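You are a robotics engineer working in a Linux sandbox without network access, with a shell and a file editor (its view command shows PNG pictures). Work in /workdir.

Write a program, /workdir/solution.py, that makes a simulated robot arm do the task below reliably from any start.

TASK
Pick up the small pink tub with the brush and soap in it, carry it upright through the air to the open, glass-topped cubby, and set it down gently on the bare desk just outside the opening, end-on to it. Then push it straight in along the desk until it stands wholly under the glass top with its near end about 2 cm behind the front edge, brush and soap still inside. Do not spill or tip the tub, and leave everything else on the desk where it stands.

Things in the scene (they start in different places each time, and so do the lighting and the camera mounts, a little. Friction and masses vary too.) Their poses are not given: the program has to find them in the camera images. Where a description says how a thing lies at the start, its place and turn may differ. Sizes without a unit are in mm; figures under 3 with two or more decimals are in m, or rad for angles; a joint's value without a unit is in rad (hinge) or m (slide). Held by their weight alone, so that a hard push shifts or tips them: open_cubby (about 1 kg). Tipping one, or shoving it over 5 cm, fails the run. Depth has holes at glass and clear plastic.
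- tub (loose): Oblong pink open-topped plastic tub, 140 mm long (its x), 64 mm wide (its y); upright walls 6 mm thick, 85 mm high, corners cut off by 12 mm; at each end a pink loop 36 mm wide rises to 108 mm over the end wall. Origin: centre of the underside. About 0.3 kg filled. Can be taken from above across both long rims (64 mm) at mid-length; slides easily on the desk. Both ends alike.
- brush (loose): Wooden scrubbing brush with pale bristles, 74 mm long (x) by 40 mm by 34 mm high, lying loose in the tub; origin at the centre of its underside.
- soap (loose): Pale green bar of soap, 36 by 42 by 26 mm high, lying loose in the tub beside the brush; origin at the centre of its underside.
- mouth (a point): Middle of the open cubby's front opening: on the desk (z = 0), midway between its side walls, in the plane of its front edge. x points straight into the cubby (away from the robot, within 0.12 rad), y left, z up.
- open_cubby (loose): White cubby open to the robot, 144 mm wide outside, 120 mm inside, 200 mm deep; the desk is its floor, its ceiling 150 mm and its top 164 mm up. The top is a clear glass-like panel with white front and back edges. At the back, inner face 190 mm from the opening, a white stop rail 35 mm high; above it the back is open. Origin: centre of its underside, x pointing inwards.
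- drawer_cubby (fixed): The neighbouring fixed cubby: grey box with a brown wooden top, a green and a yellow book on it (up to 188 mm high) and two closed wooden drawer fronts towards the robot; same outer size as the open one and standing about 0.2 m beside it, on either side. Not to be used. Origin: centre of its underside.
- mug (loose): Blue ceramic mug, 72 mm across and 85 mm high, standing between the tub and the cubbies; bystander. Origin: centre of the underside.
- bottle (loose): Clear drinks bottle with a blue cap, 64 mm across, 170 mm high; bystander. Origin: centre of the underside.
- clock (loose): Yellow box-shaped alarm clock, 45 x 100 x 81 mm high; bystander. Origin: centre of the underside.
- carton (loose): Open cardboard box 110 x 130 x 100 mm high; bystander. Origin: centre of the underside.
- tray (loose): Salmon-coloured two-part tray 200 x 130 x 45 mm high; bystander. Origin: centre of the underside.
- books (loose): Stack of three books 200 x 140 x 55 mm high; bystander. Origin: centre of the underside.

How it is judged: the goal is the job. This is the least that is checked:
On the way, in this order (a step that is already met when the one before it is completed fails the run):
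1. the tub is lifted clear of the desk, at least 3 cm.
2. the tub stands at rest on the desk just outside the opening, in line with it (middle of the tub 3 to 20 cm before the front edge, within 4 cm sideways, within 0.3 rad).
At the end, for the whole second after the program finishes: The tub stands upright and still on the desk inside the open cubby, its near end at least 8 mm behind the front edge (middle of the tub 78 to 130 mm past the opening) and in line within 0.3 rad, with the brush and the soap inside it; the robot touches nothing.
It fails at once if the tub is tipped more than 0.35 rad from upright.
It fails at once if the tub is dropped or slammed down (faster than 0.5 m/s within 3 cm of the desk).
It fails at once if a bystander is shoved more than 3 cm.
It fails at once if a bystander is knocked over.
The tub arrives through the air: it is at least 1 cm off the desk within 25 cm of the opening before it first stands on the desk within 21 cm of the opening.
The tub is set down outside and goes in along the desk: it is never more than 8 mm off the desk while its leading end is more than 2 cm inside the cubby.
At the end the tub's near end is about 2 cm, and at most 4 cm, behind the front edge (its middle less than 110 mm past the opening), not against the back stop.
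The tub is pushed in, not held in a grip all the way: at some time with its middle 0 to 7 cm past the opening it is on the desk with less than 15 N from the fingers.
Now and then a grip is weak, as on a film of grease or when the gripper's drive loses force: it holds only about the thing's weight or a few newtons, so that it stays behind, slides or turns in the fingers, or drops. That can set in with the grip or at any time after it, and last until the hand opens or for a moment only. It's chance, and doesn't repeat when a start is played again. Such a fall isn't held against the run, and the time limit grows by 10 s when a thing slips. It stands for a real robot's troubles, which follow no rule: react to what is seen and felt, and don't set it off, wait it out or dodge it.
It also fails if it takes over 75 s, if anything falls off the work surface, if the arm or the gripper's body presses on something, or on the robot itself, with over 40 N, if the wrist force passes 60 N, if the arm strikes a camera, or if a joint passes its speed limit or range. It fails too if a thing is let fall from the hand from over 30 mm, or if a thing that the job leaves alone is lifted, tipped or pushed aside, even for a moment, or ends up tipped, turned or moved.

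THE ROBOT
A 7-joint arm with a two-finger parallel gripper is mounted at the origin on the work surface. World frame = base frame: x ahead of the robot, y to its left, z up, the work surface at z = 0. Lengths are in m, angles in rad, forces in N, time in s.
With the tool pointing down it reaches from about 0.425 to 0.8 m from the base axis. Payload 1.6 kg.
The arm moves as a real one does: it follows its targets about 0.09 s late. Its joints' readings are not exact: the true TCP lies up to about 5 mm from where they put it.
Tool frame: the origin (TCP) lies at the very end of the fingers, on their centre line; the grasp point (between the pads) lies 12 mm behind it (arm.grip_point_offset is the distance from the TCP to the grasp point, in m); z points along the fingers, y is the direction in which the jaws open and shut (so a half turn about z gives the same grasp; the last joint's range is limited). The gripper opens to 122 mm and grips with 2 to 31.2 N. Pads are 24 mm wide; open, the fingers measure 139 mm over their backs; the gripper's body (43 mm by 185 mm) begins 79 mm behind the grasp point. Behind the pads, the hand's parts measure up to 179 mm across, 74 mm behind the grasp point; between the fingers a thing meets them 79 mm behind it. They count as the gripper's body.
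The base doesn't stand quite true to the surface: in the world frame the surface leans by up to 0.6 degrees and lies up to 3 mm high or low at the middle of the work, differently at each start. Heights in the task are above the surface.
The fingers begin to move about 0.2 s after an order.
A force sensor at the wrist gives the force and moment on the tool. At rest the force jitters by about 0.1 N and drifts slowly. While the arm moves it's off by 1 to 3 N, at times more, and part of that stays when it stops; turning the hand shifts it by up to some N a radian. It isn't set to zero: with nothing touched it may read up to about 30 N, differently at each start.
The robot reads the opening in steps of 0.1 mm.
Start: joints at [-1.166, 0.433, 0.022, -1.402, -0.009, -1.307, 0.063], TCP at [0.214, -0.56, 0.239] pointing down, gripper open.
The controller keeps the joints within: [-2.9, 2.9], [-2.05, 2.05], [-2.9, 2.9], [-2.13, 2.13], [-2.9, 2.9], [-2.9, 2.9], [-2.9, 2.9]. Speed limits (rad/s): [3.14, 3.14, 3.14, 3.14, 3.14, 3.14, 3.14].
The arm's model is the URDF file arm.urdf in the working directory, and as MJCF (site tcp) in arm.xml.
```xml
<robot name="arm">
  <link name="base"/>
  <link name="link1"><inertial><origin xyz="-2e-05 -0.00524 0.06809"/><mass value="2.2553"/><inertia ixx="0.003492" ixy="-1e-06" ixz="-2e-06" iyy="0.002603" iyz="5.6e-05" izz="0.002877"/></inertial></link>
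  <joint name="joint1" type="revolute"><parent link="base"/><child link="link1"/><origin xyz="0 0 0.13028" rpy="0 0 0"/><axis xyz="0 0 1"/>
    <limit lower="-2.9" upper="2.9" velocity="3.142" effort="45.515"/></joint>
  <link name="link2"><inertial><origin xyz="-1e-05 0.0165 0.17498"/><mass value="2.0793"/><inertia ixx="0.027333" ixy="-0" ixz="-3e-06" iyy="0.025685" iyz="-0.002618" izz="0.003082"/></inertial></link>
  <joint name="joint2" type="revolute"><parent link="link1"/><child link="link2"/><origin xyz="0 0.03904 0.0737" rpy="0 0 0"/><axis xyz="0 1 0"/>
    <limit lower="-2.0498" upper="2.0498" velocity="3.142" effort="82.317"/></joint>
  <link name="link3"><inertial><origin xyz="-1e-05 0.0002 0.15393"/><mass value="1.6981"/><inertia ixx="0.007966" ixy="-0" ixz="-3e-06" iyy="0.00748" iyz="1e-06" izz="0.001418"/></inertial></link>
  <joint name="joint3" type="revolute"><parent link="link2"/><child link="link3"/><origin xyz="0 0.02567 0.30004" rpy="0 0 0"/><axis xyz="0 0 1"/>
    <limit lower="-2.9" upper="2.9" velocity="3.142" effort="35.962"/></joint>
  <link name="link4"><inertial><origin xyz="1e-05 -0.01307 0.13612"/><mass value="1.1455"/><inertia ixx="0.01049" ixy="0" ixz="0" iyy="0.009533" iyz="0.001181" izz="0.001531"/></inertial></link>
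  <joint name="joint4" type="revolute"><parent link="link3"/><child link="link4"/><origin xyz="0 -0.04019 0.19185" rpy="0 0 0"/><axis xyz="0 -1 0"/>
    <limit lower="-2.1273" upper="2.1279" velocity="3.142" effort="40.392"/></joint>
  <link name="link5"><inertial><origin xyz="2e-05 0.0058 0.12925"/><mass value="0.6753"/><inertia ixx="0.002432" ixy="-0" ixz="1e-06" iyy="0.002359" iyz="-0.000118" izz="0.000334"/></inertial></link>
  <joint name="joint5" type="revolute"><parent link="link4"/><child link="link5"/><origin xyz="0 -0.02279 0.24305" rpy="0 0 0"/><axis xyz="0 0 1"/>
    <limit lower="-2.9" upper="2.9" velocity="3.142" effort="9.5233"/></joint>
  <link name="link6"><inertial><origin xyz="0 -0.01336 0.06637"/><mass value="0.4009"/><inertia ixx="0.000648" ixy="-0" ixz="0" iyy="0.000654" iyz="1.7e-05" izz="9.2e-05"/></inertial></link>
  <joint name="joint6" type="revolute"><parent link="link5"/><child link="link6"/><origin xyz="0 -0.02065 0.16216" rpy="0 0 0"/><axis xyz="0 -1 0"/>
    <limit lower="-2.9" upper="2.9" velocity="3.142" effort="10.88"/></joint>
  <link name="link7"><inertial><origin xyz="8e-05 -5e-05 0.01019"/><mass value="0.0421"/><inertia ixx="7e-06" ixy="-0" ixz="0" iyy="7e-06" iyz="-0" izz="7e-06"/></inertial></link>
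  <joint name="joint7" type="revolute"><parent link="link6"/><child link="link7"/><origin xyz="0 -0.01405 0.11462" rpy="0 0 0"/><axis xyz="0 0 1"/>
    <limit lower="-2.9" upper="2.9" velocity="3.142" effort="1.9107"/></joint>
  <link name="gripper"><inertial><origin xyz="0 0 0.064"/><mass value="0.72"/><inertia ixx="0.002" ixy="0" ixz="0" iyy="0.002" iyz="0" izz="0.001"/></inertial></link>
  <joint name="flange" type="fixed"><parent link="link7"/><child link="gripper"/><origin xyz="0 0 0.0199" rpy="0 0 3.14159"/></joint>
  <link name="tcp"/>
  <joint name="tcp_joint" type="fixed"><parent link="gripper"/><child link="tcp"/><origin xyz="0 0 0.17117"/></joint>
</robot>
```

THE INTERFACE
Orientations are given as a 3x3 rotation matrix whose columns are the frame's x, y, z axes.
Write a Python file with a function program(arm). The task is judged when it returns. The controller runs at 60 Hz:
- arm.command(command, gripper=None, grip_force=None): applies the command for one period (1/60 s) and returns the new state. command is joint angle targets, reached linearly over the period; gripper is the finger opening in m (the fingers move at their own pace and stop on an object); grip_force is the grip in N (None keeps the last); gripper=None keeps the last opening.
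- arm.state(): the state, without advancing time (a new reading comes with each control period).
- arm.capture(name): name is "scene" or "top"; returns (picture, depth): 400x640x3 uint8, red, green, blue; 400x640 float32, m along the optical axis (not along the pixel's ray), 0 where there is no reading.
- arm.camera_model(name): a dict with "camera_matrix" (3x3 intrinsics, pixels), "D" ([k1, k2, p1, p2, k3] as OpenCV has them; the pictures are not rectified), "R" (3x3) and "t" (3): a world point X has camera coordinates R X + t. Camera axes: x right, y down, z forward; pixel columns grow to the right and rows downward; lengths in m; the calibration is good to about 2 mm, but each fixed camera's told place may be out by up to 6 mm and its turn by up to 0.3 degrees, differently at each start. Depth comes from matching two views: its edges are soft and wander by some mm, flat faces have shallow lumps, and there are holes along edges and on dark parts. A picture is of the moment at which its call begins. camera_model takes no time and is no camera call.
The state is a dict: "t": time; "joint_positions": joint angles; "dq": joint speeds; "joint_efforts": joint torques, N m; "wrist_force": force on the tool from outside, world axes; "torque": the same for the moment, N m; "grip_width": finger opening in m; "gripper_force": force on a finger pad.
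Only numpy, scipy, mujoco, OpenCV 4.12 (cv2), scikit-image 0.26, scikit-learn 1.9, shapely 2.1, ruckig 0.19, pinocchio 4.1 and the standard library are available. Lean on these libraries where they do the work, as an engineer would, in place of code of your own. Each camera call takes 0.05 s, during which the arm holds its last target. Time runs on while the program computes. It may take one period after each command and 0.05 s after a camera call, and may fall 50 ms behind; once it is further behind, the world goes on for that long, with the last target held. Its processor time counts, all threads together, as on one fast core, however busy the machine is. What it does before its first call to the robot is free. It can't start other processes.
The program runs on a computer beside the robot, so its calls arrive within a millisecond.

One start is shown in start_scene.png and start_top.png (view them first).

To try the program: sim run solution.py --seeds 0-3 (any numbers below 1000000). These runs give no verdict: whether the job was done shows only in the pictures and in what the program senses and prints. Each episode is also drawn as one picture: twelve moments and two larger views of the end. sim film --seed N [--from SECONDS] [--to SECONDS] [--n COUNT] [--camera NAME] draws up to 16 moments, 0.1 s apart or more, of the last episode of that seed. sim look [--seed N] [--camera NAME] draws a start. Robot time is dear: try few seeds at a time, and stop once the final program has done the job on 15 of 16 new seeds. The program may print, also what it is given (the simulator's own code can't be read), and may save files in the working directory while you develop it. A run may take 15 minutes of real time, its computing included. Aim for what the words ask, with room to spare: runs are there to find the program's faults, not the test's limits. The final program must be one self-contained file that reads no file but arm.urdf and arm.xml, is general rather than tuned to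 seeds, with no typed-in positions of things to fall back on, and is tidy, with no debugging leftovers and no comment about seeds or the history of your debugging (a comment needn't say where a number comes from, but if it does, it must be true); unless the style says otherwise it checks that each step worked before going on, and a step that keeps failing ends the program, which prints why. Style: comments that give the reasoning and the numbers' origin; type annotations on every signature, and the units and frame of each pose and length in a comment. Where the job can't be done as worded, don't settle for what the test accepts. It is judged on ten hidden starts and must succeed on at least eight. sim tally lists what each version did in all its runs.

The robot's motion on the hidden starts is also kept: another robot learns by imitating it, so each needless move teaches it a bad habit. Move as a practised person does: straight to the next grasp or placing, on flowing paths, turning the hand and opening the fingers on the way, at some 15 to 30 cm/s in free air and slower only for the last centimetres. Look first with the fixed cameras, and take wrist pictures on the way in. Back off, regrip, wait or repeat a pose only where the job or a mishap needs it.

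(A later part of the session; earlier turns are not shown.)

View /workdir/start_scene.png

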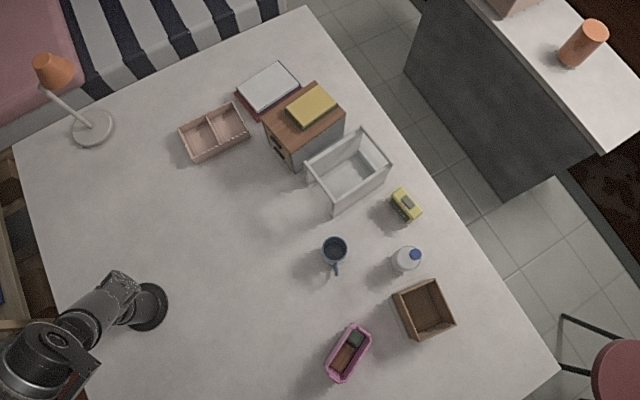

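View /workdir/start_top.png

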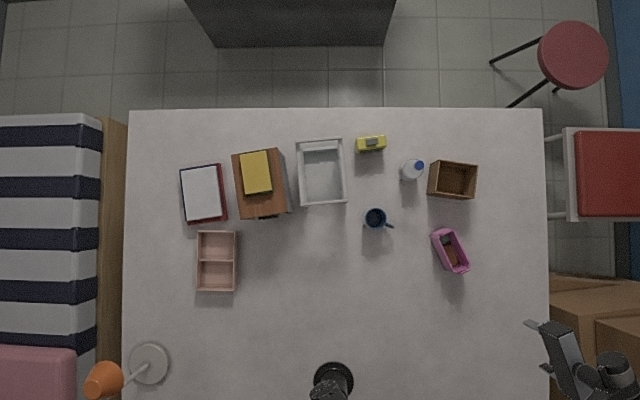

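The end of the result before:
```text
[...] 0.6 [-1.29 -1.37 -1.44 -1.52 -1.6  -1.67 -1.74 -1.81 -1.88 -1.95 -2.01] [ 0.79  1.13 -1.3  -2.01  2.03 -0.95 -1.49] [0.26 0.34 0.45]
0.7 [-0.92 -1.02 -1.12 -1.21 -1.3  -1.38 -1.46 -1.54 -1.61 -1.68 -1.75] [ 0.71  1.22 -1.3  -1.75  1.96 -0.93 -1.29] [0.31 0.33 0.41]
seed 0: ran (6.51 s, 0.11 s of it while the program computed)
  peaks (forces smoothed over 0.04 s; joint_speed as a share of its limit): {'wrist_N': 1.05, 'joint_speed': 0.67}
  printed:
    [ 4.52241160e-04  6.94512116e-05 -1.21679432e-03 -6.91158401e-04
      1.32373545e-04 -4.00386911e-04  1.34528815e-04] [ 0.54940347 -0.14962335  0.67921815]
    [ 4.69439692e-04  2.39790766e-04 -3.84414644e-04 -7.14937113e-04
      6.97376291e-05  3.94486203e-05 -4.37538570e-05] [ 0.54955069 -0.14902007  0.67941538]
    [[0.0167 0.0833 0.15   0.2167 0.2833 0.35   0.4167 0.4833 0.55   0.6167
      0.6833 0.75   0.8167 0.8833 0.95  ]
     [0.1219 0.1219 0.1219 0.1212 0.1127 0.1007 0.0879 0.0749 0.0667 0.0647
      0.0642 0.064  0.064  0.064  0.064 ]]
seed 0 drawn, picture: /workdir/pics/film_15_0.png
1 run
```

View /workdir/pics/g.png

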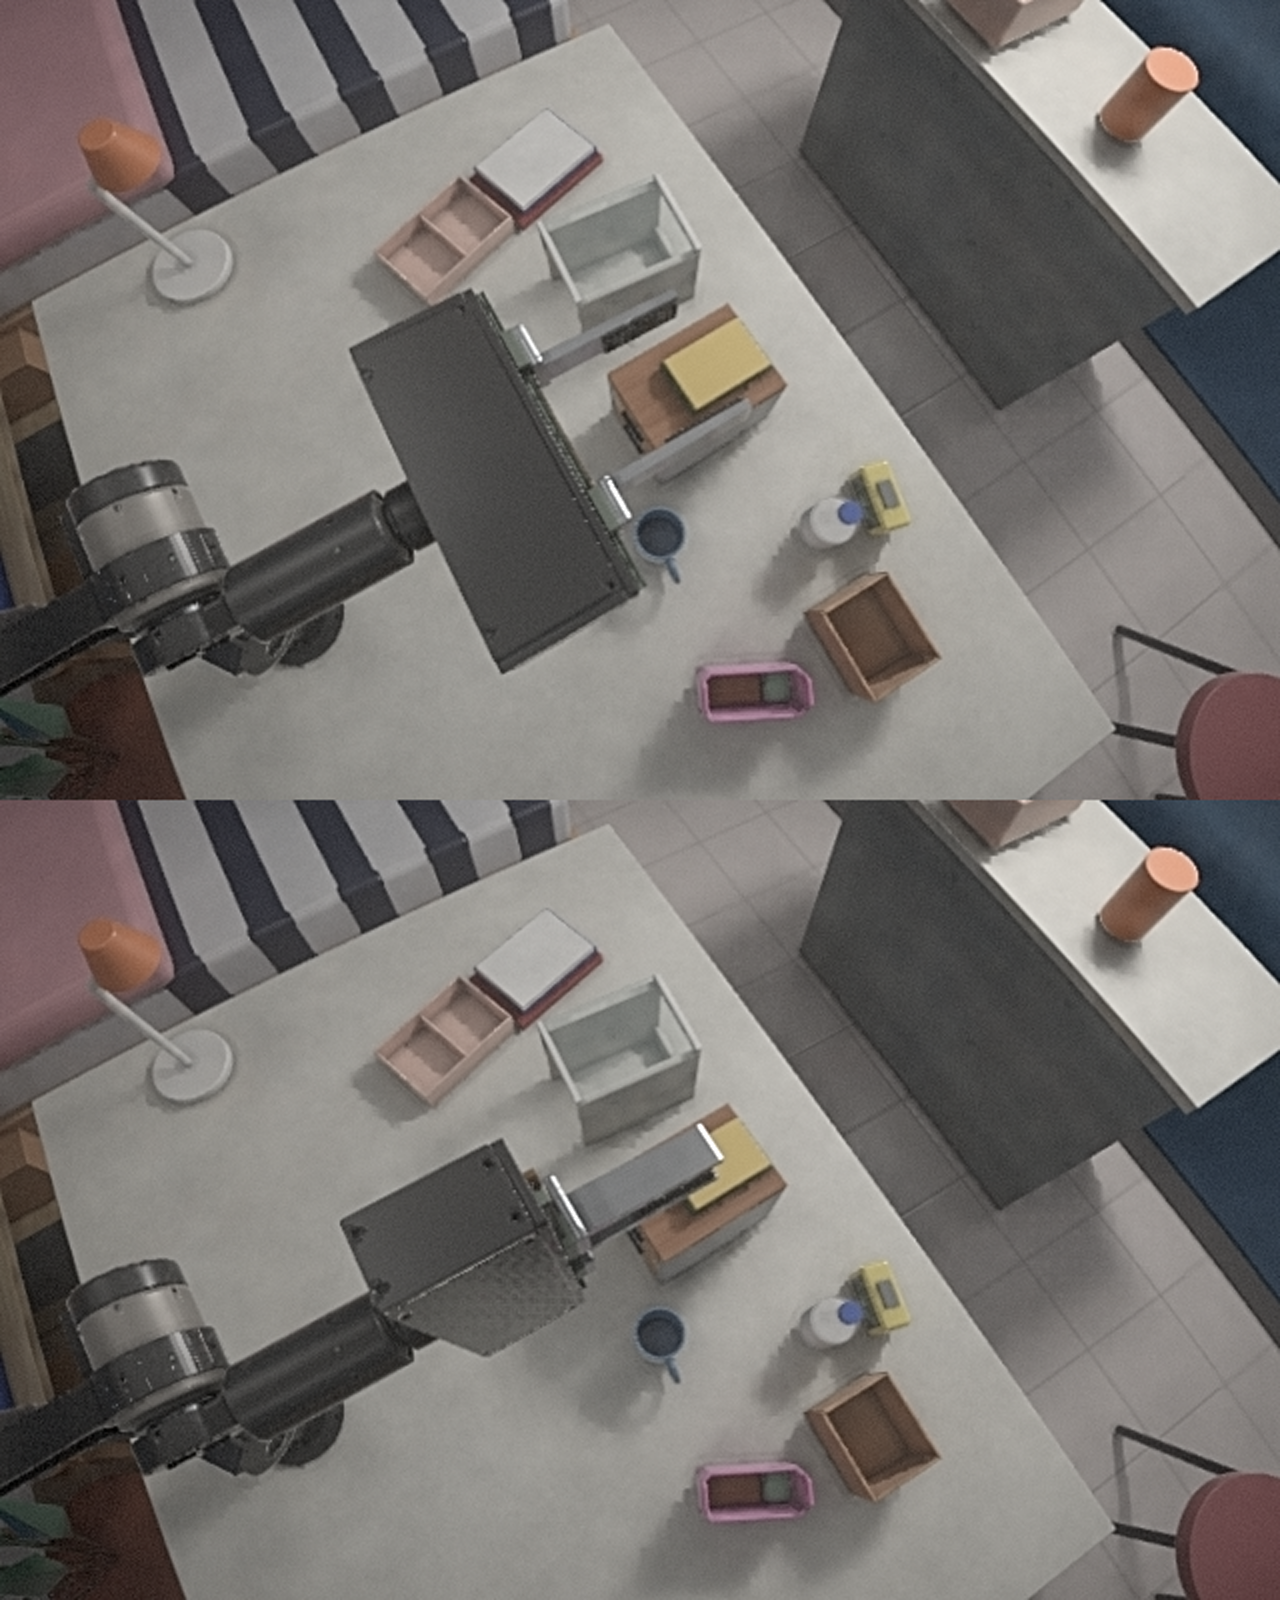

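```bash
cd /workdir; cat > solution.py <<'E'
"""Carry the pink tub to the glass-topped cubby, set it down and push it in.

1. Both fixed cameras give the cubby (its glass is a sharp hole in the depth),
   the tub (its pink outline) and a map of everything else on the desk.
2. A straight lane into the cubby is chosen that keeps clear of the bystanders.
3. The tub is taken across its rims, carried to the lane and lowered until the
   wrist feels the desk.
4. The fingers slide back off the tub, close to a fork and push its end wall.
   The hand leans as it goes, so that its wide body stays outside the cubby.

Units are m, rad, N and s. Poses are in the world (base) frame unless a comment
says otherwise, and heights count from the desk's surface.
  flat pose: (x, y, yaw) of a thing standing on the desk.
  hand pose: (x, y, height, yaw, lean, swivel) of the TCP. At lean 0 the fingers
             point down; a positive lean points them forward along yaw; the jaws
             open across yaw. swivel is joint 3, the arm's spare freedom.
"""
from __future__ import annotations

from dataclasses import dataclass
from typing import Any, Callable, Optional

import cv2
import mujoco
import numpy as np
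from scipy import ndimage
from scipy.optimize import least_squares

Array = np.ndarray
cv2.setNumThreads(1)  # every thread's time is charged to the program

# Sizes from the task's description, m.
TUB_HALF_LENGTH, TUB_HALF_WIDTH, TUB_CHAMFER = 0.070, 0.032, 0.012
TUB_RIM, TUB_LOOP_TOP, TUB_LOOP_HALF_WIDTH = 0.085, 0.108, 0.018
CUBBY_DEPTH, CUBBY_HALF_OUTER, CUBBY_HALF_INNER = 0.200, 0.072, 0.060
CUBBY_CEILING, CUBBY_TOP = 0.150, 0.164
FINGER_HALF_WIDTH, FINGER_THICKNESS = 0.012, 0.0085
BODY_HALF_SPAN = 0.0925
GOAL_DEPTH = 0.020  # the tub's near end behind the cubby's front edge
GLASS_INSET = 0.010  # white edge at either end of the glass, measured in the pictures

# Heights, m.
GRASP_HEIGHT = 0.055  # TCP: pads above the centre of mass, so the tub hangs level
PUSH_HEIGHT = 0.050  # TCP: about the tub's centre of mass, so it cannot tip
CLEAR_HEIGHT = 0.150  # TCP: over the tub's loops, the mug and the carton
LOOK_HEIGHT = 0.240  # TCP: where the hand waits while a dropped tub is looked for
LOW_CARRY = 0.060  # tub's underside on a way round the bystanders
HIGH_CARRY = 0.130  # tub's underside on a way over them
TALL = 0.100  # higher things stand in the way of the high carry and the hand's body

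# Finger openings, m, and forces, N.
OPEN_TO_GRASP = 0.098  # 17 mm a side, for the cameras' and the arm's errors together
OPEN_TO_RELEASE = 0.080  # the tub is centred by then, so 8 mm a side will do
OPEN_TO_PUSH = 0.016  # both fingertips on the 40 mm flat: two contacts hold the heading
GRIP_FORCE, LIGHT_FORCE = 18.0, 6.0
TOUCH_FORCE = 4.5  # above the wrist sensor's 1 to 3 N error in motion
BUMP_FORCE = 9.0  # well above that error plus the tub's weight or its friction

# Speeds, m/s and rad/s.
FREE_SPEED, CARRY_SPEED, NEAR_SPEED = 0.30, 0.25, 0.16
PUSH_SPEED, CREEP_SPEED, TURN_SPEED = 0.11, 0.035, 1.1
PERIOD = 1 / 60
BLEND_TICKS = 23  # speed changes and corners are spread over about 0.4 s

# Close to the base the elbow's limit restricts the hand. With the elbow swung out
# the links' side offsets add reach, and the wrist stays off its singularity.
SWIVEL = -1.0
UPRIGHT_RADIUS = 0.365  # m from the base axis: nearest upright hand at PUSH_HEIGHT
LEAN_PER_METRE = 3.3  # lean gained further out (both from the arm's model)
FULL_LEAN = 0.60  # keeps the hand's body 2 cm outside the cubby at GOAL_DEPTH
JOINT_MARGIN = 0.015

MAX_TRIES = 4

# Desk map: square cells over the part of the desk that the arm can work on, m.
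CELL = 0.003
MAP_ORIGIN = np.array([0.18, -0.60])
MAP_XY = MAP_ORIGIN + CELL * np.moveaxis(np.indices((230, 385)), 0, -1)
WORK_MIDDLE = MAP_XY.mean(axis=(0, 1))


class Failure(Exception):
    """The job cannot go on; the message says why."""


# ------------------------------------------------------------------ geometry

def place(points: Array, pose: Array) -> Array:
    """World x, y of points (..., 2 or 3) given in the frame of a flat pose (..., 3)."""
    cos, sin = np.cos(pose[..., 2]), np.sin(pose[..., 2])
    x, y = points[..., 0], points[..., 1]
    return np.stack([pose[..., 0] + cos * x - sin * y, pose[..., 1] + sin * x + cos * y], -1)


def relative(pose: Array, frame: Array) -> Array:
    """The tub's flat pose in the frame of another flat pose; its ends are alike."""
    cos, sin = np.cos(frame[2]), np.sin(frame[2])
    dx, dy, turn = pose - frame
    return np.array([cos * dx + sin * dy, cos * dy - sin * dx,
                     (turn + np.pi / 2) % np.pi - np.pi / 2])


def ahead(pose: Array, distance: float) -> Array:
    """A flat pose moved along its own x axis."""
    return np.append(place(np.array([distance, 0.0]), pose), pose[2])


def mirrored(corners: list[tuple[float, float, float]]) -> Array:
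    """All vertices of a shape that is symmetric in its x and y, from one quadrant."""
    return np.array([(sx * x, sy * y, z) for x, y, z in corners
                     for sx in (1, -1) for sy in (1, -1)])


# Vertices in the tub's frame, and in a frame under the middle of the cubby.
TUB_SHAPE = mirrored(
    [(TUB_HALF_LENGTH - dx, TUB_HALF_WIDTH - dy, z)
     for dx, dy in ((0, TUB_CHAMFER), (TUB_CHAMFER, 0)) for z in (0, TUB_RIM)]
    + [(TUB_HALF_LENGTH, TUB_LOOP_HALF_WIDTH, TUB_LOOP_TOP)])
GLASS_SHAPE = mirrored([(CUBBY_DEPTH / 2 - GLASS_INSET, CUBBY_HALF_OUTER, CUBBY_TOP)])


def map_cells(xy: Array) -> Array:
    """Indices (..., 2) of the map cells nearest to world points."""
    cells = np.rint((xy - MAP_ORIGIN) / CELL).astype(np.int32)
    return np.clip(cells, 0, np.array(MAP_XY.shape[:2], np.int32) - 1)


def map_polygon(xy: Array, margin: float) -> Array:
    """Map mask of the convex hull of world points, grown by a margin."""
    mask = np.zeros(MAP_XY.shape[:2], np.uint8)
    cv2.fillConvexPoly(mask, cv2.convexHull(np.ascontiguousarray(map_cells(xy)[:, ::-1])), 1)
    return distance_map(mask > 0) <= margin


def distance_map(blocked: Array) -> Array:
    """Distance, m, from every map cell to the nearest blocked one."""
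    return CELL * cv2.distanceTransform((~blocked).astype(np.uint8), cv2.DIST_L2, 5)


def look_up(table: Array, xy: Array) -> Array:
    """A map's values at world points."""
    cells = map_cells(xy)
    return table[cells[..., 0], cells[..., 1]]


# ---------------------------------------------------------------- perception

class Camera:
    """A fixed camera and its latest picture."""

    def __init__(self, arm: Any, name: str) -> None:
        model = arm.camera_model(name)
        self.arm, self.name = arm, name
        self.matrix, self.distortion = model["camera_matrix"], model["D"]
        self.rotation = model["R"]  # world to camera
        self.position = -model["R"].T @ model["t"]  # world, m
        self.capture()

    def capture(self) -> None:
        self.picture, self.depth = self.arm.capture(self.name)

    def ideal(self, points: Array) -> Array:
        """World points as pixels of a distortion-free camera, from its centre."""
        local = (points - self.position) @ self.rotation.T
        return self.matrix[0, 0] * local[..., :2] / local[..., 2:]

    def undistort(self, pixels: Array) -> Array:
        """Picture (column, row) as pixels of the distortion-free camera."""
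        flat = pixels.astype(float).reshape(-1, 1, 2)
        return self.matrix[0, 0] * cv2.undistortPoints(flat, self.matrix, self.distortion)[:, 0]

    def on_level(self, ideal: Array, z: float) -> Array:
        """World x, y at which the rays of distortion-free pixels reach world height z."""
        rays = np.column_stack([ideal / self.matrix[0, 0], np.ones(len(ideal))]) @ self.rotation
        return self.position[:2] + rays[:, :2] * (z - self.position[2]) / rays[:, 2:]

    def heights(self, xy: Array, z: float) -> Array:
        """World z of what is seen on the lines of sight to (xy, z); NaN without depth."""
        local = (xy - self.position[:2]) @ self.rotation[:, :2].T
        local += (z - self.position[2]) * self.rotation[:, 2]
        u, v = local[..., 0] / local[..., 2], local[..., 1] / local[..., 2]
        square = u * u + v * v
        k1, k2, _, _, k3 = self.distortion  # the lenses have no tangential terms
        scale = 1 + square * (k1 + square * (k2 + square * k3))
        column = (self.matrix[0, 0] * u * scale + self.matrix[0, 2]).astype(np.float32)
        row = (self.matrix[1, 1] * v * scale + self.matrix[1, 2]).astype(np.float32)
        depth = cv2.remap(self.depth, column, row, cv2.INTER_NEAREST)
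        seen = self.position[2] + (z - self.position[2]) * depth / local[..., 2]
        return np.where(depth > 0, seen, np.nan)

    def desk_plane(self) -> Array:
        """The desk as this camera reads it: slope in x, slope in y, z at WORK_MIDDLE."""
        xy = np.ascontiguousarray(MAP_XY[::4, ::4])
        z = self.heights(xy, 0.0).ravel()
        terms = np.column_stack([xy.reshape(-1, 2) - WORK_MIDDLE, np.ones(z.size)])
        plane = np.zeros(3)
        for band in (0.025, 0.008, 0.005):  # m; things on the desk drop out by degrees
            near = np.abs(z - terms @ plane) < band
            plane = np.linalg.lstsq(terms[near], z[near], rcond=None)[0]
        return plane

    def glass_outline(self) -> Optional[Array]:
        """Distortion-free pixels round the depth hole that the glass top makes."""
        holes = cv2.morphologyEx((self.depth == 0).astype(np.uint8), cv2.MORPH_OPEN,
                                 np.ones((5, 5), np.uint8))
        wanted = np.sort(np.ptp(GLASS_SHAPE[:, :2], axis=0))
        best, best_error = None, 0.04  # m, summed over both sides of the rectangle
        for contour in cv2.findContours(holes, cv2.RETR_EXTERNAL, cv2.CHAIN_APPROX_NONE)[0]:
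            if len(contour) < 100:
                continue
            outline = self.undistort(contour)
            _, size, _ = cv2.minAreaRect(self.on_level(outline, CUBBY_TOP).astype(np.float32))
            error = np.abs(np.sort(size) - wanted).sum()
            if error < best_error:
                best, best_error = outline, error
        return best

    def tub_outline(self, near: Optional[Array]) -> Optional[Array]:
        """Distortion-free pixels on the tub's outline, where nothing hides it.

        near: world x, y within about 0.1 m of the tub, or None for anywhere on the map.
        """
        # Only the tub has both red and blue well above green: the salmon tray and the
        # wood lack the blue. The desk fills the middle of the picture and gives the white.
        white = np.median(self.picture[100:300:4, 160:480:4].reshape(-1, 3), axis=0)
        red, green, blue = cv2.split(self.picture.astype(np.float32) / white.astype(np.float32))
        pink = np.minimum(red, blue) - green
        strong = (cv2.blur(pink, (3, 3)) > 0.06) & (blue > 0.65 * red)
        count, labels, stats, centres = cv2.connectedComponentsWithStats(
            cv2.dilate(strong.astype(np.uint8), np.ones((5, 5), np.uint8)))
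        xy = self.on_level(self.undistort(centres), TUB_RIM)
        if near is None:
            allowed = np.all((xy > MAP_XY[0, 0]) & (xy < MAP_XY[-1, -1]), axis=1)
        else:
            allowed = np.linalg.norm(xy - near, axis=1) < 0.1
        score = np.bincount(labels[strong], pink[strong], count) * allowed
        label = int(np.argmax(score))
        if score[label] < 4:  # a fully visible tub scores ten times as much
            return None

        # The edge lies where the pink has faded by half; find it to a quarter pixel.
        zoom, (left, top, width, height, _) = 4, stats[label]
        window = np.s_[top:top + height, left:left + width]
        patch = np.where(labels[window] == label, pink[window], 0)
        level = 0.5 * np.median(patch[strong[window]])
        mask = cv2.resize(patch, None, fx=zoom, fy=zoom, interpolation=cv2.INTER_LINEAR) > level
        mask = cv2.morphologyEx(mask.astype(np.uint8), cv2.MORPH_OPEN, np.ones((5, 5), np.uint8))
        contours = cv2.findContours(mask, cv2.RETR_EXTERNAL, cv2.CHAIN_APPROX_NONE)[0]
        if not contours:
            return None
        edge = np.vstack(contours)[::3, 0].astype(np.float32)
        edge = edge[outside_hull(edge, edge) > -0.7 * zoom]  # drop inner edges and notches
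        pixels = (edge + 0.5) / zoom - 0.5 + (left, top)
        outline = self.undistort(pixels)

        # Drop stretches at the picture's border, or where the arm cuts across the tub.
        keep = np.all((pixels > 2) & (pixels < np.array(self.depth.shape[::-1]) - 3), axis=1)
        steps = 0.008 * np.array([(0, 0), (1, 0), (-1, 0), (0, 1), (0, -1)])
        around = self.on_level(outline, TUB_RIM)[:, None] + steps
        keep &= ~np.any(self.heights(around, TUB_RIM) > TUB_LOOP_TOP + 0.02, axis=1)
        return outline[keep] if keep.sum() >= 20 else None


def outside_hull(points: Array, vertices: Array) -> Array:
    """Signed distance of 2-D points from the convex hull of vertices; inside is negative."""
    hull = vertices[cv2.convexHull(vertices.astype(np.float32), returnPoints=False)[:, 0]]
    sides = np.roll(hull, -1, axis=0) - hull
    normals = sides[:, ::-1] * (1, -1) / np.linalg.norm(sides, axis=1, keepdims=True)
    return np.max(points @ normals.T - np.sum(hull * normals, axis=1), axis=1)


def fit_outline(views: list[tuple[Camera, Array]], shape: Array, guess: Array,
                desk_z: float) -> tuple[Array, float]:
    """Flat pose at which a shape fills the outlines, and the share of points that agree."""
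    def misfit(pose: Array) -> Array:
        vertices = np.column_stack([place(shape, pose), shape[:, 2] + desk_z])
        return np.concatenate([outside_hull(outline, camera.ideal(vertices))
                               for camera, outline in views])

    fit = least_squares(misfit, guess, loss="soft_l1", f_scale=0.5, x_scale=(1, 1, 15),
                        ftol=1e-3, max_nfev=20)
    return fit.x, float(np.mean(np.abs(fit.fun) < 1.5))  # 1.5 pixels are about 5 mm


def rough_pose(xy: Array) -> Array:
    """Flat pose of the smallest rectangle round world points, x along its long side."""
    centre, (first, second), degrees = cv2.minAreaRect(xy.astype(np.float32))
    yaw = np.radians(degrees) + (np.pi / 2 if second > first else 0)
    return np.array([*centre, (yaw + np.pi / 2) % np.pi - np.pi / 2])


class Scene:
    """What the fixed cameras tell: desk, cubby, tub and the room left between things."""

    def __init__(self, arm: Any) -> None:
        self.cameras = [Camera(arm, name) for name in ("top", "scene")]
        planes = [camera.desk_plane() for camera in self.cameras]
        # The depth's offset (up to 12 mm) exceeds the desk's own (3 mm): use only the slope.
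        self.slope = np.mean(planes, axis=0)[:2]
        self.mouth = self.find_mouth()  # flat pose, x into the cubby
        self.first_tub = self.find_tub()  # flat pose
        on_desk, tall = self.blocked(planes, 0.0, 0.012), self.blocked(planes, TALL, TALL)
        on_desk &= ~self.hidden_by_tub(self.first_tub)
        tall &= ~self.hidden_by_tub(self.first_tub)
        corners = np.array([(x, y) for x in (0, CUBBY_DEPTH)
                            for y in (-CUBBY_HALF_OUTER, CUBBY_HALF_OUTER)])
        cubby = map_polygon(place(corners, self.mouth), 0.0)
        blurred_cubby = distance_map(cubby) < 0.014  # depth edges smear about this far
        on_desk, tall = on_desk & ~blurred_cubby, tall & ~blurred_cubby
        # Distance maps, m. The lane runs into the cubby, so its maps leave the cubby out.
        self.lane_room, self.lane_headroom = distance_map(on_desk), distance_map(tall)
        self.room, self.headroom = distance_map(on_desk | cubby), distance_map(tall | cubby)

    def desk_z(self, xy: Array) -> Array:
        """World z of the desk at world x, y."""
        return (xy - WORK_MIDDLE) @ self.slope

    def look_again(self) -> None:
        for camera in self.cameras:
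            camera.capture()

    def find_mouth(self) -> Array:
        """Flat pose of the cubby's mouth. Also shifts the cameras to agree on it."""
        found = []
        for camera in self.cameras:
            outline = camera.glass_outline()
            if outline is None:
                continue
            guess = rough_pose(camera.on_level(outline, CUBBY_TOP))
            # The glass's side face shows below its top, between the white edges.
            shape = np.vstack([GLASS_SHAPE, GLASS_SHAPE * (1, 1, CUBBY_CEILING / CUBBY_TOP)])
            pose, _ = fit_outline([(camera, outline)], shape, guess, self.desk_z(guess[:2]))
            found.append((camera, pose))
        if not found:
            raise Failure("the cubby's glass top is not in sight")
        # The cameras' errors are independent, so their mean is the best guess. Once they
        # agree, all that is measured from the cubby is free of those errors.
        middle = np.mean([pose for _, pose in found], axis=0)
        for camera, pose in found:
            camera.position[:2] += middle[:2] - pose[:2]
        return ahead(middle, -CUBBY_DEPTH / 2)

    def find_tub(self, expected: Optional[Array] = None) -> Array:
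        """Flat pose of the upright tub in the latest pictures, near a flat pose if given."""
        near = None if expected is None else expected[:2]
        views = [(camera, outline) for camera in self.cameras
                 if (outline := camera.tub_outline(near)) is not None]
        if not views:
            raise Failure("the tub is not in sight")
        guesses = [rough_pose(camera.on_level(outline, 0.7 * TUB_RIM)) for camera, outline in views]
        if expected is not None:
            guesses.insert(0, expected)
        for guess in guesses:
            pose, agreement = fit_outline(views, TUB_SHAPE, guess, self.desk_z(guess[:2]))
            if agreement > 0.75:
                return pose
        raise Failure("the tub's outline is not that of a tub standing upright")

    def tub_depth(self, lane: Array) -> float:
        """How far the near end of the tub, pushed along a lane, is behind the front edge."""
        # The hand hides the near end and the walls hide the sides, but the far loop shows
        # through the glass, and from both cameras its top is the furthest pink.
        depths = []
        for camera in self.cameras:
            outline = camera.tub_outline(ahead(self.mouth, CUBBY_DEPTH / 2)[:2])
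            if outline is not None:
                xy = camera.on_level(outline, TUB_LOOP_TOP + self.desk_z(self.mouth[:2]))
                along = (xy - lane[:2]) @ (np.cos(lane[2]), np.sin(lane[2]))
                far_end = np.sort(along)[-5:].mean()
                depths.append(relative(ahead(lane, far_end - 2 * TUB_HALF_LENGTH), self.mouth)[0])
        if not depths:
            raise Failure("the tub is not in sight under the glass")
        return float(max(depths))  # whatever hides the loop makes a reading too short

    def blocked(self, planes: list[Array], level: float, height: float) -> Array:
        """Map cells at a level above the desk through which no camera sees below height."""
        free = np.zeros(MAP_XY.shape[:2], bool)
        for camera, plane in zip(self.cameras, planes):
            desk = (MAP_XY - WORK_MIDDLE) @ plane[:2] + plane[2]
            free |= camera.heights(MAP_XY, level) - desk < height
        # Close the gaps in thin rims first, then drop lone pixels without depth.
        solid = ndimage.binary_fill_holes(~free).astype(np.uint8)
        return cv2.morphologyEx(solid, cv2.MORPH_OPEN, np.ones((3, 3), np.uint8)) > 0

    def hidden_by_tub(self, tub: Array) -> Array:
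        """Map cells that the tub, at a flat pose, hides from every camera."""
        vertices = np.column_stack([place(TUB_SHAPE, tub), TUB_SHAPE[:, 2]])
        return np.all([map_polygon(camera.on_level(camera.ideal(vertices), 0.0), 0.016)
                       for camera in self.cameras], axis=0)


# ------------------------------------------------------------------ planning

def choose_lane(scene: Scene) -> Array:
    """Flat pose at which to set the tub down; it is pushed on along that pose's x axis.

    The middle of the opening is preferred, but a bystander may reach into that lane. The
    cubby is 56 mm wider than the tub, which lets the lane shift and turn a little.
    """
    side, turn, back = (grid.ravel() for grid in np.meshgrid(
        np.linspace(-0.018, 0.018, 13),  # across the opening, m
        np.linspace(-0.12, 0.12, 9),  # from the cubby's axis, rad
        TUB_HALF_LENGTH + np.array([0.015, 0.030, 0.045, 0.060])))  # tub's middle to opening, m
    start = np.column_stack([-back * np.cos(turn), side - back * np.sin(turn)])  # mouth's frame
    lanes = np.column_stack([place(start, scene.mouth), scene.mouth[2] + turn])

    def strip_room(table: Array, rear: float, front: Array, half_width: float) -> Array:
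        """Least room along both edges of a strip of each lane (rear, front: lane frame)."""
        along = rear + np.outer(front - rear, np.linspace(0, 1, 14))
        return np.min([look_up(table, place(np.dstack([along, np.full_like(along, y)]),
                                            lanes[:, None])).min(axis=1)
                       for y in (-half_width, half_width)], axis=0)

    behind = -TUB_HALF_LENGTH - 0.035  # the fingers' rear edge once they are off the tub
    far_side = side + np.tan(turn) * (GOAL_DEPTH + 2 * TUB_HALF_LENGTH - TUB_CHAMFER)
    rooms = np.array([
        CUBBY_HALF_INNER - TUB_HALF_WIDTH - np.maximum(np.abs(side), np.abs(far_side)),
        strip_room(scene.lane_room, -TUB_HALF_LENGTH, back, TUB_HALF_WIDTH),
        strip_room(scene.lane_room, behind, np.full_like(back, FINGER_HALF_WIDTH),
                   OPEN_TO_RELEASE / 2 + FINGER_THICKNESS),
        strip_room(scene.lane_headroom, behind, back - 0.015, BODY_HALF_SPAN)])
    # Room is wanted up to 2 cm; the small terms settle ties for the plain lane.
    cost = np.sum(np.maximum(0.02 - rooms, 0) ** 2, axis=0)
    cost += 0.03 * (side ** 2 + (0.1 * turn) ** 2) + 0.01 * (back - back.min()) ** 2
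    cost[np.abs(start[:, 1]) > 0.032] = np.inf  # the tub must stand in front of the opening
    nearest = np.linalg.norm(place(np.array([behind, 0.0]), lanes), axis=1)
    cost[nearest < UPRIGHT_RADIUS - 0.06] = np.inf  # further in the hand would lean too far back
    best = int(np.argmin(cost))
    if np.isinf(cost[best]) or rooms[:, best].min() <= 0:
        raise Failure("there is no free lane into the cubby")
    return lanes[best]


def choose_route(scene: Scene, start: Array, goal: Array) -> tuple[Array, float]:
    """Flat poses (n, 3) of the tub from start to goal, and the height to carry it at.

    The shortest clear cubic Bezier curve is taken. Going round the mug is about as short
    as climbing over it and keeps a filled tub near the desk, so that is tried first.
    """
    chord = goal[:2] - start[:2]
    middle = (goal[:2] + start[:2]) / 2
    inward = -middle / np.linalg.norm(middle)
    share, bow = (grid.reshape(-1, 1) for grid in np.meshgrid(
        (-0.1, 0.1, 0.3, 0.5), np.linspace(0, 0.28, 8)))
    first = np.repeat(start[:2] + share * chord + bow * inward, len(share), axis=0)[:, None]
    second = np.tile(goal[:2] - share * chord + bow * inward, (len(share), 1))[:, None]
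    s = np.linspace(0, 1, 33)[:, None]
    xy = ((1 - s) ** 3 * start[:2] + 3 * s * (1 - s) ** 2 * first
          + 3 * s ** 2 * (1 - s) * second + s ** 3 * goal[:2])
    run = np.cumsum(np.linalg.norm(np.diff(xy, axis=1, prepend=xy[:, :1]), axis=2), axis=1)
    length = run[:, -1:]
    yaw = start[2] + (goal[2] - start[2]) * run / np.maximum(length, 1e-6)
    routes = np.dstack([xy, yaw])
    # At carrying height the upright hand reaches 3 cm nearer to the base.
    reachable = np.linalg.norm(xy, axis=2).min(axis=1) > UPRIGHT_RADIUS - 0.03

    for table, height in ((scene.room, LOW_CARRY), (scene.headroom, HIGH_CARRY)):
        # Three discs of 39 mm radius cover the tub and the fingers on it.
        room = np.min([look_up(table, place(np.array([x, 0.0]), routes))
                       for x in (-0.038, 0.0, 0.038)], axis=0) - 0.039
        # Ask for 2 cm, but less near an end at which there is less.
        needed = np.minimum(0.02, np.minimum(room[:, :1] + 0.15 * run,
                                             room[:, -1:] + 0.15 * (length - run)) - CELL - 0.001)
        clear = reachable & np.all(room >= needed, axis=1)
        if clear.any():
            return routes[np.argmin(np.where(clear, length[:, 0], np.inf))], height
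    raise Failure("there is no clear way to carry the tub")


def hand_pose(flat: Array, height: float, lean: float = 0.0) -> Array:
    """Hand pose with the TCP over a flat pose."""
    return np.array([flat[0], flat[1], height, flat[2], lean, SWIVEL])


def lean_at(flat: Array) -> float:
    """As much forward lean as the elbow allows low over a flat pose, up to FULL_LEAN."""
    return min(FULL_LEAN, LEAN_PER_METRE * (float(np.hypot(flat[0], flat[1])) - UPRIGHT_RADIUS))


def pushing_pose(lane: Array, along: float) -> Array:
    """Hand pose that puts the fingers' leading edge at x = along in the lane's frame."""
    lean = lean_at(ahead(lane, along - FINGER_HALF_WIDTH))
    # Leaning forward the tips' corners lead; leaning back the fingers meet the loop first.
    lead = FINGER_HALF_WIDTH * np.cos(lean) + (TUB_LOOP_TOP - PUSH_HEIGHT) * max(0.0, -lean)
    return hand_pose(ahead(lane, along - lead), PUSH_HEIGHT, lean)


# -------------------------------------------------------------------- motion

MODEL = mujoco.MjModel.from_xml_path("arm.xml")
DATA = mujoco.MjData(MODEL)
TCP = MODEL.site("tcp").id
SOLVED_JOINTS = [0, 1, 3, 4, 5, 6]  # all but the swivel


def forward_kinematics(joints: Array) -> tuple[Array, Array]:
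    """World position and orientation of the TCP."""
    DATA.qpos[:] = joints
    mujoco.mj_kinematics(MODEL, DATA)
    return DATA.site_xpos[TCP].copy(), DATA.site_xmat[TCP].reshape(3, 3).copy()


def inverse_kinematics(pose: Array, desk_z: float, joints: Array) -> Array:
    """Joint angles for a hand pose, by Newton's method from those of a pose close by."""
    x, y, height, yaw, lean, swivel = pose
    cy, sy, cl, sl = np.cos(yaw), np.sin(yaw), np.cos(lean), np.sin(lean)
    wanted = np.array([[cy * cl, sy, cy * sl], [sy * cl, -cy, sy * sl], [sl, 0, -cl]])
    joints = joints.copy()
    joints[2] = swivel
    jacobian = np.zeros((6, 7))
    for _ in range(8):
        position, rotation = forward_kinematics(joints)
        turn = wanted @ rotation.T
        error = np.array([x - position[0], y - position[1], height + desk_z - position[2],
                          (turn[2, 1] - turn[1, 2]) / 2, (turn[0, 2] - turn[2, 0]) / 2,
                          (turn[1, 0] - turn[0, 1]) / 2])
        if error @ error < 1e-10:
            return joints
        mujoco.mj_comPos(MODEL, DATA)
        mujoco.mj_jacSite(MODEL, DATA, jacobian[:3], jacobian[3:], TCP)
        joints[SOLVED_JOINTS] += np.linalg.solve(jacobian[:, SOLVED_JOINTS], error)
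    raise Failure("the path leaves the arm's reach")


def timed_path(start: Array, legs: list[tuple[Array, float]]) -> Array:
    """One hand pose per period along legs of (end pose, speed), from rest to rest."""
    poses = np.array([start] + [pose for pose, _ in legs])
    steps = np.diff(poses, axis=0)
    durations = np.maximum(np.linalg.norm(steps[:, :3], axis=1) / [speed for _, speed in legs],
                           np.abs(steps[:, 3:]).max(axis=1) / TURN_SPEED)
    times = np.append(0, np.cumsum(durations + 1e-9))
    ticks = PERIOD * np.arange(2 - BLEND_TICKS, np.ceil(times[-1] / PERIOD) + BLEND_TICKS)
    # Filtering the constant-speed path rounds its corners and bounds the acceleration.
    window = np.hanning(BLEND_TICKS + 2)[1:-1]
    return np.column_stack([np.convolve(np.interp(ticks, times, values), window / window.sum(),
                                        "valid") for values in poses.T])


@dataclass
class Stop:
    """Why a move is cut short; on touching something there is no room to brake."""
    reason: str
    touching: bool


class Hand:
    """Moves the hand along smooth paths and keeps track of what it feels."""

    def __init__(self, arm: Any, scene: Scene) -> None:
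        self.arm, self.scene = arm, scene
        self.state = arm.state()
        self.joints = np.array(self.state["joint_positions"])  # last commanded
        self.pose = self.pose_of(self.joints)  # last commanded hand pose
        self.opening: Optional[float] = None
        self.grip_force: Optional[float] = None
        self.forces = [np.array(self.state["wrist_force"])]  # world axes, one per period

    def pose_of(self, joints: Array) -> Array:
        position, rotation = forward_kinematics(joints)
        yaw = np.arctan2(rotation[0, 1], -rotation[1, 1])
        height = position[2] - self.scene.desk_z(position[:2])
        return np.array([*position[:2], height, yaw, np.arcsin(rotation[2, 0]), joints[2]])

    def actual_pose(self) -> Array:
        return self.pose_of(self.state["joint_positions"])

    def force(self, periods: int = 2) -> Array:
        """Wrist force, world axes, averaged over the last periods; it has no true zero."""
        return np.mean(self.forces[-periods:], axis=0)

    def set_fingers(self, opening: float, force: float) -> None:
        self.opening, self.grip_force = opening, force

    def step(self, joints: Array) -> None:
        self.joints = joints
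        self.state = self.arm.command(joints, gripper=self.opening, grip_force=self.grip_force)
        self.forces.append(np.array(self.state["wrist_force"]))

    def wait_for(self, done: Callable[[], bool], timeout: float) -> bool:
        """Hold still until done() or for timeout seconds; says whether done() came true."""
        deadline = self.state["t"] + timeout
        while not done() and self.state["t"] < deadline:
            self.step(self.joints)
        return done()

    def go_to(self, pose: Array) -> None:
        """Command, for one period, a hand pose close to the last one."""
        joints = inverse_kinematics(pose, self.scene.desk_z(pose[:2]), self.joints)
        low, high = MODEL.jnt_range.T
        if np.any((joints < low + JOINT_MARGIN) | (joints > high - JOINT_MARGIN)):
            raise Failure("the path runs into a joint limit")
        self.pose = pose
        self.step(joints)

    def move(self, legs: list[tuple[Array, float]],
             watch: Callable[[float], Optional[Stop]]) -> Optional[Stop]:
        """Follow legs of (hand pose, speed). watch(seconds left) may cut the move short."""
        path = timed_path(self.pose, legs)
        for index, pose in enumerate(path):
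            self.go_to(pose)
            stop = watch((len(path) - 1 - index) * PERIOD)
            if stop is None:
                continue
            if stop.touching:
                # The targets run 0.09 s ahead of the arm: take them back so it does not press.
                self.go_to(self.actual_pose())
            else:
                for at in index + np.cumsum(np.linspace(1, 0, 14)[1:]):  # brake on the path
                    self.go_to(np.array([np.interp(at, np.arange(len(path)), values)
                                         for values in path.T]))
            return stop
        return None

    def bump_watch(self) -> Callable[[float], Optional[Stop]]:
        """A watch for moves that should meet no more than the tub's friction."""
        baseline = self.force(4)

        def watch(_: float) -> Optional[Stop]:
            bumped = np.linalg.norm(self.force() - baseline) > BUMP_FORCE
            return Stop("the hand ran into something", True) if bumped else None
        return watch


# --------------------------------------------------------------------- steps
# A step returns None if it worked, or else a mishap that another try can mend.

def tub_in_fingers(hand: Hand) -> bool:
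    return abs(hand.state["grip_width"] - 2 * TUB_HALF_WIDTH) < 0.006


def grasp(hand: Hand, tub: Array) -> Optional[str]:
    """Come down over the middle of the tub (a flat pose) and grip it across its rims."""
    hand.set_fingers(OPEN_TO_GRASP, GRIP_FORCE)
    bump = hand.bump_watch()

    def watch(seconds_left: float) -> Optional[Stop]:
        if seconds_left < 0.15:  # the fingers start 0.2 s late and have 17 mm to go
            hand.set_fingers(0.0, GRIP_FORCE)
        return bump(seconds_left)

    stop = hand.move([(hand_pose(tub, CLEAR_HEIGHT), FREE_SPEED),
                      (hand_pose(tub, GRASP_HEIGHT), NEAR_SPEED)], watch)
    if stop:
        return stop.reason
    if not hand.wait_for(lambda: tub_in_fingers(hand)
                         and hand.state["gripper_force"] > 0.8 * GRIP_FORCE, 1.0):
        return "the fingers got no firm hold of the tub"
    return None


def lowering_legs(flat: Array) -> list[tuple[Array, float]]:
    """The last of the way down over a flat pose; the desk's height is known to about 6 mm."""
    return [(hand_pose(flat, GRASP_HEIGHT + 0.012), PUSH_SPEED),
            (hand_pose(flat, GRASP_HEIGHT - 0.010), CREEP_SPEED)]


def carry(hand: Hand, route: Array, height: float) -> Optional[str]:
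    """Lift the tub, carry it along a route of flat poses and stand it at the route's end."""
    run = np.append(0, np.cumsum(np.linalg.norm(np.diff(route[:, :2], axis=0), axis=1)))
    # The outer 25 mm of the climb and the descent are merged into the travel.
    heights = height - 0.025 * np.maximum(1 - np.minimum(run, run[-1] - run) / 0.06, 0) ** 2
    legs = [(hand_pose(flat, GRASP_HEIGHT + up), CARRY_SPEED if gone > 0 else NEAR_SPEED)
            for flat, up, gone in zip(route, heights, run)]
    goal = route[-1]
    baseline = hand.force(4)
    lifted = False

    def at_goal() -> bool:
        return bool(np.linalg.norm(hand.pose[:2] - goal[:2]) < 0.004)

    def watch_tub(_: float) -> Optional[Stop]:
        nonlocal lifted
        lifted = lifted or hand.pose[2] > GRASP_HEIGHT + 0.03
        if not tub_in_fingers(hand):
            return Stop("the tub slipped out of the fingers", False)
        # The sensor's error changes slowly, so the desk shows as a rise within 0.3 s.
        rise = hand.force()[2] - min(force[2] for force in hand.forces[-18:])
        if lifted and hand.pose[2] < GRASP_HEIGHT + 0.035 and rise > TOUCH_FORCE:
            return Stop("the tub met the desk too early", True)
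        if lifted and np.linalg.norm(hand.force() - baseline) > BUMP_FORCE + 3:
            return Stop("the tub ran into something", True)
        return None

    def watch(seconds_left: float) -> Optional[Stop]:
        stop = watch_tub(seconds_left)
        if stop is None and hand.state["gripper_force"] < 0.4 * GRIP_FORCE and not at_goal():
            return Stop("the grip went weak", False)
        return stop

    stop = hand.move(legs + lowering_legs(goal), watch)
    if stop is None or (stop.touching and at_goal()):
        return None
    if tub_in_fingers(hand):  # never let go in the air
        hand.move(lowering_legs(hand.pose[[0, 1, 3]]), watch_tub)
    return stop.reason


def get_behind(hand: Hand, scene: Scene, lane: Array) -> Optional[str]:
    """Let go, slide back off the tub, close the fingers and see that it stands in the lane."""
    hand.set_fingers(OPEN_TO_RELEASE, GRIP_FORCE)
    if not hand.wait_for(lambda: hand.state["grip_width"] > 2 * TUB_HALF_WIDTH + 0.004, 1.5):
        raise Failure("the fingers do not open")
    bump = hand.bump_watch()

    def watch(seconds_left: float) -> Optional[Stop]:
        if seconds_left < 0.2:  # the fingers' delay: they close as the hand arrives
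            hand.set_fingers(OPEN_TO_PUSH, LIGHT_FORCE)
        return bump(seconds_left)

    # 14 mm of gap allow for the grasp having been off the tub's middle.
    stop = hand.move([(pushing_pose(lane, -TUB_HALF_LENGTH - 0.014), CARRY_SPEED)], watch)
    if stop:
        return stop.reason
    scene.look_again()  # while the fingers close
    along, across, turn = relative(scene.find_tub(lane), lane)
    if abs(along) > 0.025 or abs(across) > 0.015 or abs(turn) > 0.1:
        return "the tub does not stand in line with the opening"
    if not hand.wait_for(lambda: hand.state["grip_width"] < OPEN_TO_PUSH + 0.008, 1.0):
        return "the fingers caught on the tub"
    return None


def push_in(hand: Hand, scene: Scene, lane: Array) -> float:
    """Push the tub along the lane to its goal and withdraw; returns its depth as seen."""
    mouth = -relative(lane, scene.mouth)[0] / np.cos(lane[2] - scene.mouth[2])  # lane frame
    end = mouth + GOAL_DEPTH
    # Short legs keep the fingertips on the lane while the hand leans.
    legs = [(pushing_pose(lane, along), PUSH_SPEED)
            for along in np.linspace(-TUB_HALF_LENGTH, end - 0.012, 8)]
    for _ in range(MAX_TRIES):
        stop = hand.move(legs + [(pushing_pose(lane, end), 0.5 * PUSH_SPEED)], hand.bump_watch())
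        scene.look_again()
        depth = scene.tub_depth(lane)
        if stop or depth > GOAL_DEPTH - 0.007:
            break
        # Short of the goal, by the arm's error: make it up, a safe step at a time.
        legs, end = [], end + min(GOAL_DEPTH - depth, 0.010)
    # Straight back until the fingertips are out of the cubby, then a little up.
    out = relative(hand.pose[[0, 1, 3]], lane)[0] - 0.035
    away = pushing_pose(lane, out - 0.015) + (0, 0, 0.03, 0, 0, 0)
    hand.move([(pushing_pose(lane, out), NEAR_SPEED), (away, NEAR_SPEED)], lambda _: None)
    if abs(depth - GOAL_DEPTH) > 0.012:
        cause = "jammed" if stop else "ended"
        raise Failure(f"the tub {cause} with its near end {1000 * depth:.0f} mm behind the edge")
    return depth


def start_over(hand: Hand, scene: Scene) -> Array:
    """After a mishap: let go, clear the cameras' view and return the tub's flat pose."""
    if hand.state["grip_width"] > 2 * TUB_HALF_WIDTH - 0.025:  # the fingers may be on the tub
        hand.set_fingers(OPEN_TO_RELEASE, GRIP_FORCE)
        hand.wait_for(lambda: hand.state["grip_width"] > OPEN_TO_RELEASE - 0.008, 1.5)
    above = hand.pose.copy()
    above[2] = max(above[2], CLEAR_HEIGHT)
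    above[4] = min(above[4], 0.0)
    # Up and towards the base, the hand moves away from both cameras' lines of sight.
    radius = np.linalg.norm(above[:2])
    aside = np.append(above[:2] * max(radius - 0.12, 0.30) / radius, above[3])
    hand.move([(above, CARRY_SPEED), (hand_pose(aside, LOOK_HEIGHT), FREE_SPEED)], lambda _: None)
    hand.set_fingers(OPEN_TO_GRASP, GRIP_FORCE)
    hand.step(hand.joints)
    scene.look_again()
    return scene.find_tub()


def do_job(arm: Any) -> float:
    """The whole job; returns the depth of the tub's near end behind the front edge."""
    scene = Scene(arm)
    lane = choose_lane(scene)
    hand = Hand(arm, scene)
    tub = scene.first_tub
    for tries_left in reversed(range(MAX_TRIES)):
        # Of the tub's two like ends, lead with the one that needs less turning.
        tub = np.append(tub[:2], lane[2] + relative(tub, lane)[2])
        route, height = choose_route(scene, tub, lane)
        mishap = grasp(hand, tub) or carry(hand, route, height) or get_behind(hand, scene, lane)
        if mishap is None:
            return push_in(hand, scene, lane)
        print(f"{hand.state['t']:.1f} s: {mishap}")
        if tries_left:
            tub = start_over(hand, scene)
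    raise Failure(f"the tub did not reach the opening in {MAX_TRIES} tries")


def program(arm: Any) -> None:
    try:
        depth = do_job(arm)
        print(f"done: the tub's near end is {1000 * depth:.0f} mm behind the front edge")
    except Failure as failure:
        print(f"stopped: {failure}")
E
cat > off.py <<'E'
import pickle,glob,cv2,numpy as np,sys,time
import solution as S
np.set_printoptions(precision=4,suppress=True,linewidth=200)
class A:
    def __init__(s,d,k=0): s.d=d;s.k=k
    def camera_model(s,n): return s.d[n+'_m']
    def capture(s,n): return s.d[n][s.k]
fo=S.fit_outline
ag=[]
def f(*a):
    r=fo(*a);ag.append(round(r[1],2));return r
S.fit_outline=f
out=[]
for i,fn in enumerate(sorted(glob.glob(sys.argv[1] if len(sys.argv)>1 else 'data/g*.pkl'))):
    d=pickle.load(open(fn,'rb'));ag.clear();t=time.time()
    try:
        sc=S.Scene(A(d));t1=time.time();lane=S.choose_lane(sc);t2=time.time();route,h=S.choose_route(sc,sc.first_tub,lane);t3=time.time()
    except S.Failure as e: print(i,fn,'FAIL',e,ag);continue
    per=[S.relative(fo([(c,o)],S.TUB_SHAPE,sc.first_tub,sc.desk_z(sc.first_tub[:2]))[0],sc.first_tub) for c in sc.cameras if (o:=c.tub_outline(None)) is not None]
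    print(i,sc.mouth,sc.first_tub,ag,'lane',S.relative(lane,sc.mouth),h,'t %.2f %.2f %.2f'%(t1-t,t2-t1,t3-t2),per[0]-per[-1])
    I=np.full(sc.room.shape+(3,),255,np.uint8);I[sc.room==0]=150;I[sc.headroom==0]=60
    I=cv2.resize(I,None,fx=1,fy=1)
    oc=S.TUB_SHAPE[:,:2]
    for p in list(route[::4]):
        cv2.polylines(I,[cv2.convexHull(S.map_cells(S.place(oc,p))[:,::-1].copy())],True,(0,0,255) if h<.1 else (255,0,0))
    cv2.polylines(I,[cv2.convexHull(S.map_cells(S.place(oc,S.ahead(lane,.175)))[:,::-1].copy())],True,(0,255,0))
    I=I[::-1,::-1].copy();cv2.putText(I,str(i),(5,220),0,.6,(0,0,0));out.append(I)
out+= [0*I]*(-len(out)%4)
cv2.imwrite('pics/d.png',np.vstack([np.hstack(out[i:i+4]) for i in range(0,len(out),4)]))
E
python off.py
```

View /workdir/pics/d.png

```text
0 [ 0.555  -0.0521 -0.012 ] [ 0.4987 -0.3409  0.4447] [1.0, 0.99, 0.94] lane [-0.0847  0.0136 -0.09  ] 0.06 t 0.40 0.00 0.01 [ 0.0002 -0.     -0.0284]
1 [ 0.5834  0.2313 -0.0824] [ 0.5202 -0.414  -0.4703] [1.0, 0.99, 0.89] lane [-0.085  -0.0025  0.03  ] 0.06 t 0.24 0.00 0.01 [ 0.0009  0.0028 -0.004 ]
2 data/g1799215256539.pkl FAIL the tub's outline is not that of a tub standing upright [0.89, 0.95, 0.74, 0.75]
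3 data/g1799215256805.pkl FAIL the tub's outline is not that of a tub standing upright [0.97, 1.0, 0.71, 0.71]
4 [ 0.5752 -0.0026  0.1174] [ 0.395  -0.3397  0.08  ] [0.92, 0.97, 0.95] lane [-0.085 -0.     0.   ] 0.06 t 0.09 0.00 0.01 [ 0.0005 -0.0018  0.0085]
5 [0.5656 0.2474 0.0779] [ 0.5279 -0.3337 -0.2239] [0.95, 0.99, 0.81] lane [-0.0848 -0.0171  0.06  ] 0.06 t 0.08 0.00 0.01 [-0.0038  0.0022 -0.0339]
6 [ 0.617  -0.0236  0.0173] [ 0.4583 -0.3297 -0.2664] [1.0, 0.98, 0.79] lane [-0.085  0.     0.   ] 0.06 t 0.10 0.00 0.01 [0.0066 0.0016 0.0051]
7 data/g1799215264745.pkl FAIL the tub's outline is not that of a tub standing upright [0.98, 0.98, 0.56, 0.56]
8 data/g1799215265184.pkl FAIL the tub's outline is not that of a tub standing upright [1.0, 0.93, 0.67, 0.67]
9 [0.5361 0.1458 0.0678] [ 0.4542 -0.3235  0.2699] [0.96, 0.98, 0.94] lane [-0.085  0.     0.   ] 0.06 t 0.08 0.00 0.01 [ 0.002   0.001  -0.0043]
10 [ 0.5273  0.268  -0.008 ] [ 0.3861 -0.3546 -0.0382] [0.96, 0.99, 0.9] lane [-0.085  0.     0.   ] 0.06 t 0.11 0.00 0.02 [ 0.0017 -0.0027  0.0155]
11 [ 0.5635  0.27   -0.0135] [ 0.4209 -0.3371 -0.3237] [0.94, 0.99, 0.87] lane [-0.085 -0.     0.   ] 0.06 t 0.13 0.01 0.02 [ 0.0019  0.0003 -0.004 ]
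12 data/g1799215271745.pkl FAIL the tub's outline is not that of a tub standing upright [1.0, 0.95, 0.72, 0.72]
13 [0.5521 0.2334 0.1078] [ 0.49   -0.3399  0.4316] [0.94, 0.98, 0.9] lane [-0.085  -0.0025  0.03  ] 0.06 t 0.08 0.00 0.01 [ 0.002  -0.0027 -0.0173]
```

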